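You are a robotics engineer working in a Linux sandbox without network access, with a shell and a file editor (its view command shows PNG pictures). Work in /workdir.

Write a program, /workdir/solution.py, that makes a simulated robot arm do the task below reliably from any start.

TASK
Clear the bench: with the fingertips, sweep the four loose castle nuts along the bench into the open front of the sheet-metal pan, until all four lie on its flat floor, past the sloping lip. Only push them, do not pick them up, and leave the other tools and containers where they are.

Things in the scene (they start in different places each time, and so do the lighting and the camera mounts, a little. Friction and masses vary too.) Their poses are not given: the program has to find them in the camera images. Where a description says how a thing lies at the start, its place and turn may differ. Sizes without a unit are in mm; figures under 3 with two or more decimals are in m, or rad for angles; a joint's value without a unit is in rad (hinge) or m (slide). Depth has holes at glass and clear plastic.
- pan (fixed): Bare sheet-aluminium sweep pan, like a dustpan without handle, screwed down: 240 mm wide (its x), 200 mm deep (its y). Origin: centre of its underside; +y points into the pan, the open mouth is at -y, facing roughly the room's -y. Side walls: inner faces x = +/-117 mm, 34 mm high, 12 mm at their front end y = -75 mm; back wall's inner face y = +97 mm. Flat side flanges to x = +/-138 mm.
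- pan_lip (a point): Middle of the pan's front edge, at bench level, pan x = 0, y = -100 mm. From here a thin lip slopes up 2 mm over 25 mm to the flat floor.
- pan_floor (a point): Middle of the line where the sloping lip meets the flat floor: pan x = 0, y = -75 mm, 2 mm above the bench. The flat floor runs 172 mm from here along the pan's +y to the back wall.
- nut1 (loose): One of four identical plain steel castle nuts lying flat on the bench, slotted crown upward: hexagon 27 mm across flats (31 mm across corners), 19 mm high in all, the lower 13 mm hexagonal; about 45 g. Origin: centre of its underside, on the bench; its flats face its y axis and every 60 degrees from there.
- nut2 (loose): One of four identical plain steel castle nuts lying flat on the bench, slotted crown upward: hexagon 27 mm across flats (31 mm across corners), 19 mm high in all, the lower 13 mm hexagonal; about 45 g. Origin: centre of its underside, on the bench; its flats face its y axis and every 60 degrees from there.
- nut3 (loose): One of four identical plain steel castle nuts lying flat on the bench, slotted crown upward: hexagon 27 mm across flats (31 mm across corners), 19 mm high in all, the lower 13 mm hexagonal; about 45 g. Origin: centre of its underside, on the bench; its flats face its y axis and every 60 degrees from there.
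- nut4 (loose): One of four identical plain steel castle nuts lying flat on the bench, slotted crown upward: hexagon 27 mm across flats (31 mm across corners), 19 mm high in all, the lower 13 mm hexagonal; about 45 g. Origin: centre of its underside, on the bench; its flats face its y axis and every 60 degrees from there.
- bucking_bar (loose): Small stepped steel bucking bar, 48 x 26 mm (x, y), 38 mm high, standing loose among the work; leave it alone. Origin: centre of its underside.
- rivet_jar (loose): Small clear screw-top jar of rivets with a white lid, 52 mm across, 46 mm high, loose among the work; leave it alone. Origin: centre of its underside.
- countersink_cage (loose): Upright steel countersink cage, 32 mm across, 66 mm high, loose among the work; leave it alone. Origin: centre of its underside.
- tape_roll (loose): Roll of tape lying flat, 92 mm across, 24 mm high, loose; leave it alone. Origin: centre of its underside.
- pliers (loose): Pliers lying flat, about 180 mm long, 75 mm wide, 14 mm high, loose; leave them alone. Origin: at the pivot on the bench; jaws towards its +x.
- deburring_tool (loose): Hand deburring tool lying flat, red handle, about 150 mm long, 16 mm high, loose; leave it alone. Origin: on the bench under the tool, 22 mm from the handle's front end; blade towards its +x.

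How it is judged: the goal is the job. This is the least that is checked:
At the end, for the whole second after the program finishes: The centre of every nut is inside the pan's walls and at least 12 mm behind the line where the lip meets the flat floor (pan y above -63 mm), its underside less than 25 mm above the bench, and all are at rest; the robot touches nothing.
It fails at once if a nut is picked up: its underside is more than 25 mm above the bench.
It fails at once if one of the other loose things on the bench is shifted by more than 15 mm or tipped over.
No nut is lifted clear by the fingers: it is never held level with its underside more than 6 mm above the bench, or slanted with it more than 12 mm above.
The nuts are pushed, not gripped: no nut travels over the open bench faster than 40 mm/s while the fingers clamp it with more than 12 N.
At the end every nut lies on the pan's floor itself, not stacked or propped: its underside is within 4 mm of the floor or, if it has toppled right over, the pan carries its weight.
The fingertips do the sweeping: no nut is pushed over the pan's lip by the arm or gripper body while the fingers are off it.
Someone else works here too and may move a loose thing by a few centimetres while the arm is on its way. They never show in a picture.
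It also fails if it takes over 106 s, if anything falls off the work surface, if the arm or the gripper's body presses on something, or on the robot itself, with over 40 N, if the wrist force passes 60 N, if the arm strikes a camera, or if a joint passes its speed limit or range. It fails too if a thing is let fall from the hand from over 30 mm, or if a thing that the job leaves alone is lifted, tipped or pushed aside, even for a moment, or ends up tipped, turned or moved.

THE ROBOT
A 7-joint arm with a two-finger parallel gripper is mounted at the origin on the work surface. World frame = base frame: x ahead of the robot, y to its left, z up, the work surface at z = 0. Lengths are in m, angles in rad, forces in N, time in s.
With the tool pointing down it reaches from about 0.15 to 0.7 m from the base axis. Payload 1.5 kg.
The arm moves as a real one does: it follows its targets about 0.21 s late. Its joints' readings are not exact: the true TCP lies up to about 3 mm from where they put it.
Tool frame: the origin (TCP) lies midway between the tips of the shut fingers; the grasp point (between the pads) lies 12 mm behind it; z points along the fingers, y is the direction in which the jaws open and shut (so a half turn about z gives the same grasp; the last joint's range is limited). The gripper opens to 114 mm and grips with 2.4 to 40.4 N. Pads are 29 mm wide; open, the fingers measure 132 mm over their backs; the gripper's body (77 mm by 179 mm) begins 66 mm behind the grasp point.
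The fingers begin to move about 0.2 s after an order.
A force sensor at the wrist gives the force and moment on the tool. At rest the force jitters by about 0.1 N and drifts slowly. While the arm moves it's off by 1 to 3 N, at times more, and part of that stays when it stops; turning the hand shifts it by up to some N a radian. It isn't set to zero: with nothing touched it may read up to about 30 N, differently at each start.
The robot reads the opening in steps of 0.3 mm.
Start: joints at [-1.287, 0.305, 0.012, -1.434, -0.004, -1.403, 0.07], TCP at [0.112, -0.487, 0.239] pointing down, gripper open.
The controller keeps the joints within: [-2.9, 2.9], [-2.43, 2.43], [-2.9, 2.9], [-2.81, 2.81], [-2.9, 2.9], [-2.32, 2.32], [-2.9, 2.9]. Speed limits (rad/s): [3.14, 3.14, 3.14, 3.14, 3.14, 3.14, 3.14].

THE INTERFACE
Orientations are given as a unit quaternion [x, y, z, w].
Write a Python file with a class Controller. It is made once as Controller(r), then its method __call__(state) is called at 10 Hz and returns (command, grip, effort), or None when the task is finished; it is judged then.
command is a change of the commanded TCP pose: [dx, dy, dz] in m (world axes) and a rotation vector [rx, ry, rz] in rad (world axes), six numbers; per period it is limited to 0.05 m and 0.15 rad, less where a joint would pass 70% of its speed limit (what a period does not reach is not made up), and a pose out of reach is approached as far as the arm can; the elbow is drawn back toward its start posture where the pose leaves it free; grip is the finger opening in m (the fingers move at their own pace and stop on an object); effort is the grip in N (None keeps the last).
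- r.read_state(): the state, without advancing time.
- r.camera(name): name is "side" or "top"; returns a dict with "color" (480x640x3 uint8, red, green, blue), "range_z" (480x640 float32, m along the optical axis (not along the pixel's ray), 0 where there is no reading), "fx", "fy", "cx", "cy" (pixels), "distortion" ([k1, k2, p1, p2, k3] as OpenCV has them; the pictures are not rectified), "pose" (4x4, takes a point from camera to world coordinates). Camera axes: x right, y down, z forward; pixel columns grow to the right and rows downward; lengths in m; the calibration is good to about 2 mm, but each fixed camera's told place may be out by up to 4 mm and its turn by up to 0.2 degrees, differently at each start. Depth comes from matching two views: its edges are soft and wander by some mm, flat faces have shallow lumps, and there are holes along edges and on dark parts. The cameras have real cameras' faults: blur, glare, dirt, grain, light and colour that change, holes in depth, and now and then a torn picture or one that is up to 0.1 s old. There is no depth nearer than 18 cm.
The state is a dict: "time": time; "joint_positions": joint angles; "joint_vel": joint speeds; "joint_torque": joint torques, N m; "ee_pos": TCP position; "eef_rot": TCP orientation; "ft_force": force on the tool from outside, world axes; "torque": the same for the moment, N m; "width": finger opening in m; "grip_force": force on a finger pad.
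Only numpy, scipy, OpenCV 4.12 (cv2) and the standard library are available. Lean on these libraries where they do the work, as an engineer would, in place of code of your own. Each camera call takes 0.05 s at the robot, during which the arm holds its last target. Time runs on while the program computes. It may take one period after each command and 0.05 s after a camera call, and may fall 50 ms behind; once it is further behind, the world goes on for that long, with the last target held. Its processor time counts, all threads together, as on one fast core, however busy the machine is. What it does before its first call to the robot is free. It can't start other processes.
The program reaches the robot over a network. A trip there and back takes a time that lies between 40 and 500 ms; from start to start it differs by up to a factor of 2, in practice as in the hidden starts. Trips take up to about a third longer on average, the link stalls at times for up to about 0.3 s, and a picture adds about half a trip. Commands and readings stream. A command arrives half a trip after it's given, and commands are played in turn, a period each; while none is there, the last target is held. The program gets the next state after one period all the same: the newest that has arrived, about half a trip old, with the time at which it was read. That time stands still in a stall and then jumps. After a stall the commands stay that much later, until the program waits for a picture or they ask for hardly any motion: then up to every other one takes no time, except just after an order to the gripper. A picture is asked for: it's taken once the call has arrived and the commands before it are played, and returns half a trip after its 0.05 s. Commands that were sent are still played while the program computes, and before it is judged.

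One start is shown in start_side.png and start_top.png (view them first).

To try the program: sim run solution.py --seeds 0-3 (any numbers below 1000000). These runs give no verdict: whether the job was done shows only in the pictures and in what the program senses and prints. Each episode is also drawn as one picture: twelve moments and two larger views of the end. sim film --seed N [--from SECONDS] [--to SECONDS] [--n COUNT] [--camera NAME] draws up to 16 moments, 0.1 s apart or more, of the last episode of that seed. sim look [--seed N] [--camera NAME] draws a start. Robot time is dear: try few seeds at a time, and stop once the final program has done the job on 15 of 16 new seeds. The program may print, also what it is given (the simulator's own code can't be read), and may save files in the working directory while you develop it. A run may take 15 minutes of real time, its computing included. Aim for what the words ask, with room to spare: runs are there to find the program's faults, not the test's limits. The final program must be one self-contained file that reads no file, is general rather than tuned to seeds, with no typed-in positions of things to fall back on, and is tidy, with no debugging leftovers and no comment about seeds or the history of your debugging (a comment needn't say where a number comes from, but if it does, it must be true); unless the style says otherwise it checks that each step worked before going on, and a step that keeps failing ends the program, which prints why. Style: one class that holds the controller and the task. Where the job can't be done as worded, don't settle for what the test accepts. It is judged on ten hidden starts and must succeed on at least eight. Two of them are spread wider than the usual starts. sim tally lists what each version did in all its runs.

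View /workdir/start_side.png

View /workdir/start_top.png

```bash
cd /workdir; ls -la; sim --help; sim run --help; sim look --help; sim film --help; nproc; python3 -c "import numpy,scipy,cv2;print(numpy.__version__,scipy.__version__,cv2.__version__)"
```

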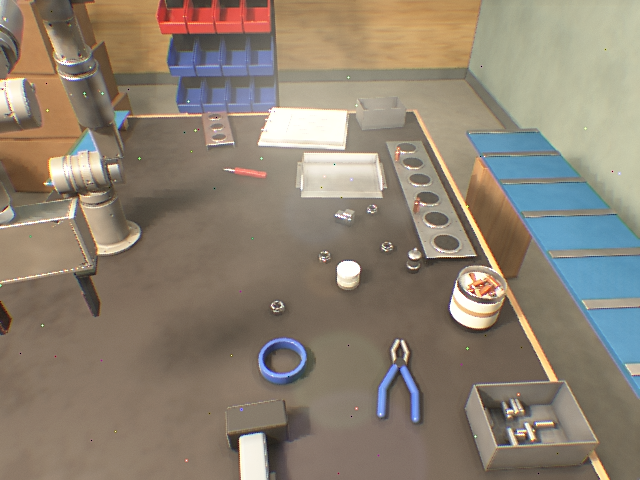

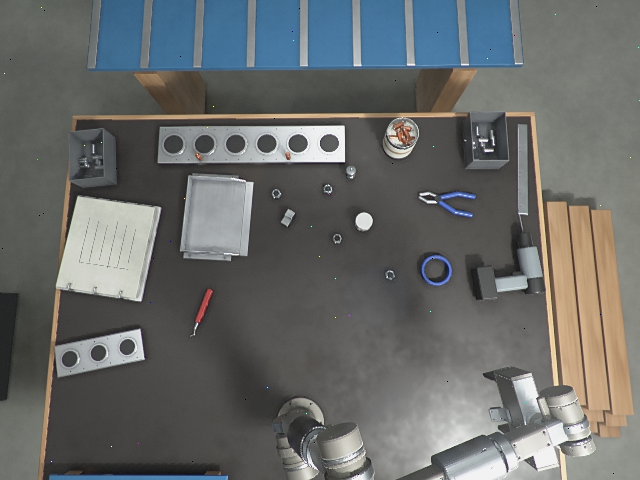

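```text
total 816
drwxr-xr-x  3 agent agent   4096 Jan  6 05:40 .
drwxr-xr-x 23 root  root    4096 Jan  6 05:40 ..
drwxr-xr-x  2 agent agent   4096 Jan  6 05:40 pics
-rw-r--r--  1 agent agent 434347 Jan  1  1970 start_side.png
-rw-r--r--  1 agent agent 381204 Jan  1  1970 start_top.png
usage: sim [-h] {run,look,film,tally} ...

positional arguments:
  {run,look,film,tally}

options:
  -h, --help            show this help message and exit
usage: sim run [-h] [--seeds SEEDS] [--film] program

positional arguments:
  program

options:
  -h, --help     show this help message and exit
  --seeds SEEDS
  --film
usage: sim look [-h] [--seed SEED] [--camera CAMERA]

options:
  -h, --help       show this help message and exit
  --seed SEED
  --camera CAMERA
usage: sim film [-h] [--seed SEED] [--from START] [--to STOP] [--n N]
                [--camera CAMERA]

options:
  -h, --help       show this help message and exit
  --seed SEED
  --from START
  --to STOP
  --n N
  --camera CAMERA
4
2.3.5 1.16.1 4.12.0
```

```bash
cd /workdir; for s in 1 2 3 4 5 6; do sim look --seed $s --camera top; done; ls pics; sim tally
```

```text
picture: /workdir/pics/look_1.png
picture: /workdir/pics/look_2.png
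picture: /workdir/pics/look_3.png
picture: /workdir/pics/look_4.png
picture: /workdir/pics/look_5.png
picture: /workdir/pics/look_6.png
look_1.png
look_2.png
look_3.png
look_4.png
look_5.png
look_6.png
no runs yet
```

```bash
cd /workdir; python3 -c "
import cv2,numpy as np
ims=[cv2.imread(f'pics/look_{i}.png') for i in range(1,7)]
print(ims[0].shape)
cv2.imwrite('m.png',np.vstack([np.hstack(ims[0:2]),np.hstack(ims[2:4]),np.hstack(ims[4:6])]))"
```

View /workdir/m.png

```text
(480, 640, 3)
```

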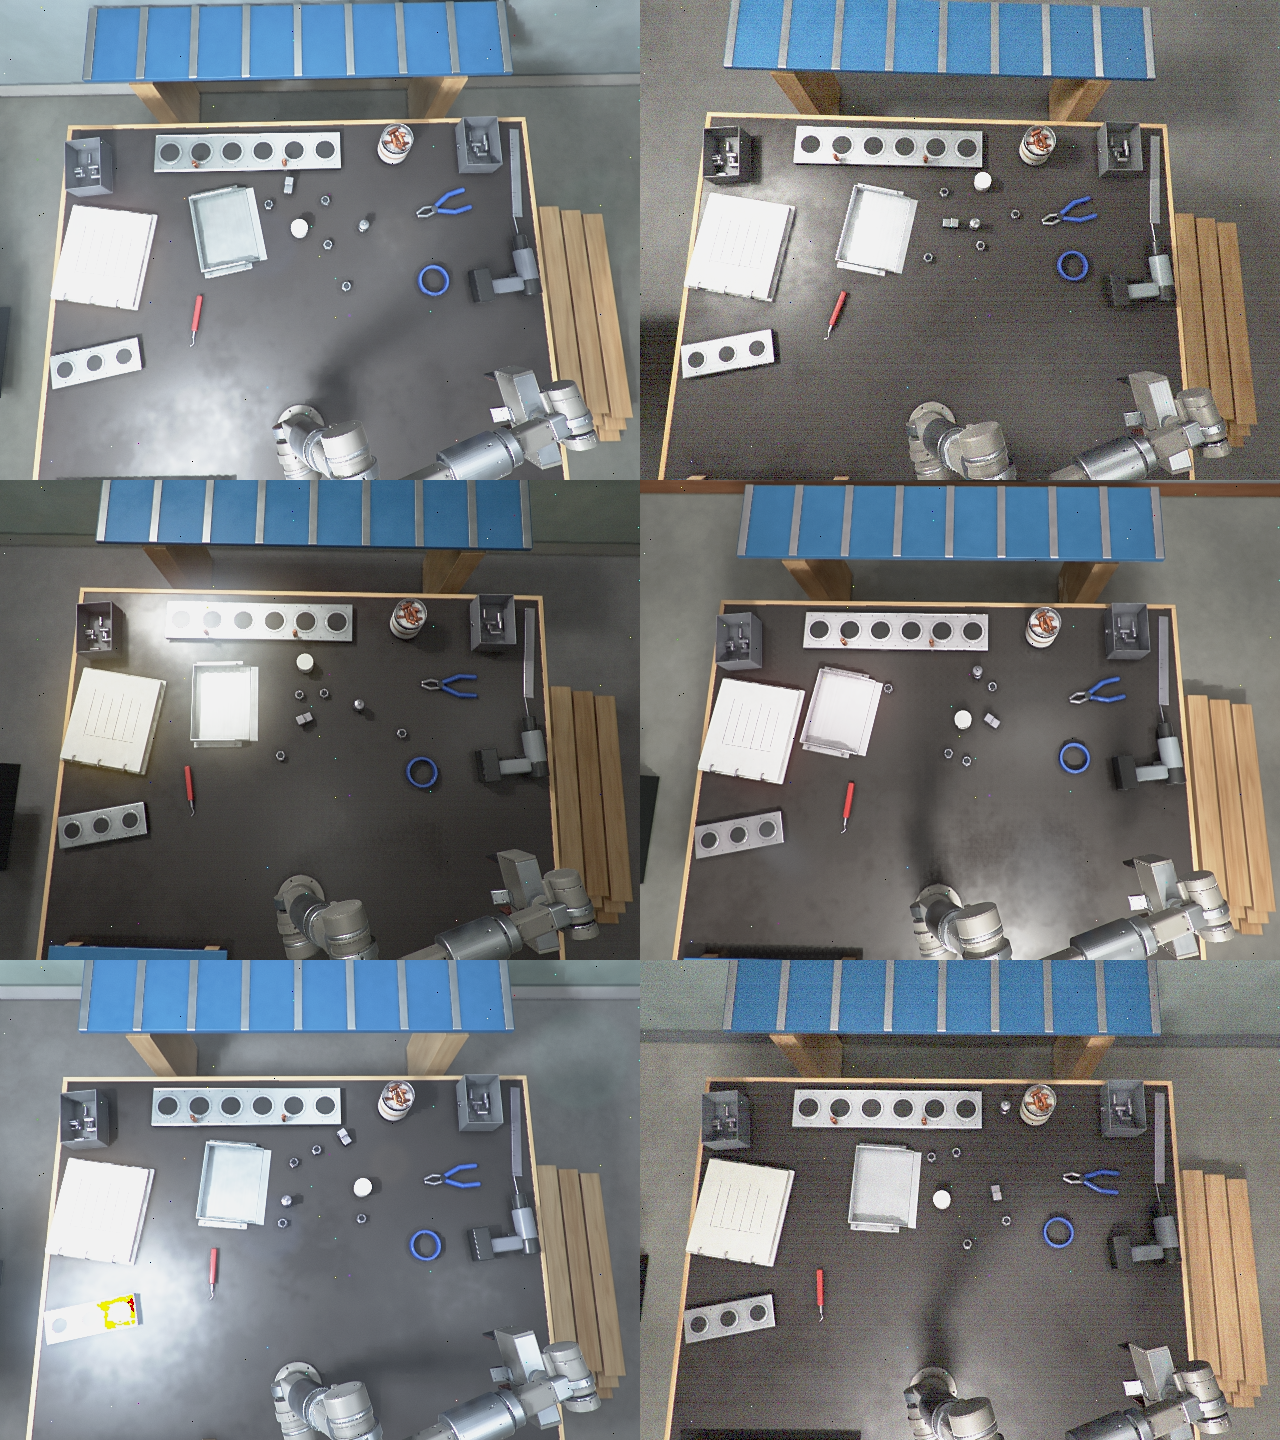

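```bash
cd /workdir; mkdir -p data dev; cat > dev/grab.py <<'E'
import numpy as np, pickle, time, os
class Controller:
    def __init__(s,r):
        s.r=r; d={'st':r.read_state(),'top':[],'side':[]}
        print(d['st'])
        for i in range(3):
            for c in('top','side'):
                d[c].append(r.camera(c)); print(c,r.read_state()['time'])
        n=len(os.listdir('/workdir/data'))
        pickle.dump(d,open('/workdir/data/g_%d.pk'%int(abs(d['top'][0]['pose'][0,3])*1e7),'wb'))
        for c in('top','side'):
            print({k:v for k,v in d[c][0].items() if k not in('color','range_z')})
    def __call__(s,st): return None
E
sim run dev/grab.py --seeds 1-1; ls data
```

```text
seed 1: ran (3.68 s)
  peaks (forces smoothed over 0.04 s; joint_speed as a share of its limit): {'wrist_N': 0.08, 'joint_speed': 0.0}
  printed:
    {'time': 0.0, 'joint_positions': array([-1.28627160e+00,  3.04913379e-01,  1.44831328e-02, -1.43875343e+00,
           -2.75834785e-04, -1.39991489e+00,  6.90950308e-02]), 'joint_vel': array([-0.00126981, -0.00067844,  0.00236411,  0.00073357,  0.00052136,
           -0.00455194, -0.0007357 ]), 'joint_torque': array([-6.96905150e-02, -1.98574651e+01, -5.89443254e-01,  8.28617708e+00,
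           -4.25512420e-01, -1.88627909e-02,  8.82744904e-03]), 'ee_pos': array([ 0.11438442, -0.4858403 ,  0.23651905]), 'eef_rot': array([ 7.83353689e-01, -6.21572108e-01,  3.46139479e-04, -2.23452815e-03]), 'ft_force': array([  2.16554601, -13.18527875,  -6.06130438]), 'torque': array([ 0.03528719, -0.02520251,  0.05292344]), 'grip_force': 0.0, 'width': 0.11416299999999999}
    top 0.275
    side 0.6833
    top 1.1083
    side 1.4667
    top 1.8917
    side 2.275
    {'fx': 412.8933333333333, 'fy': 412.8933333333333, 'cx': 319.5, 'cy': 239.5, 'distortion': array([-0.,  0.,  0.,  0.,  0.]), 'pose': array([[-1.99171123e-02, -9.82526043e-01,  1.85056435e-01,
             3.14179546e-01],
           [-9.99795429e-01,  2.02249664e-02, -2.24156505e-04,
            -5.99388884e-02],
           [-3.52252058e-03, -1.85023043e-01, -9.82727870e-01,
             1.27890752e+00],
           [ 0.00000000e+00,  0.00000000e+00,  0.00000000e+00,
             1.00000000e+00]])}
    {'fx': 461.82, 'fy': 461.82, 'cx': 319.5, 'cy': 239.5, 'distortion': array([-0.,  0.,  0.,  0.,  0.]), 'pose': array([[ 0.99542951, -0.07474233,  0.05944475,  0.48158712],
           [-0.09306698, -0.61964271,  0.77934681, -0.95205992],
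           [-0.02141569, -0.78131715, -0.62376669,  0.7503255 ],
           [ 0.        ,  0.        ,  0.        ,  1.        ]])}
1 run
g_3141795.pk
```

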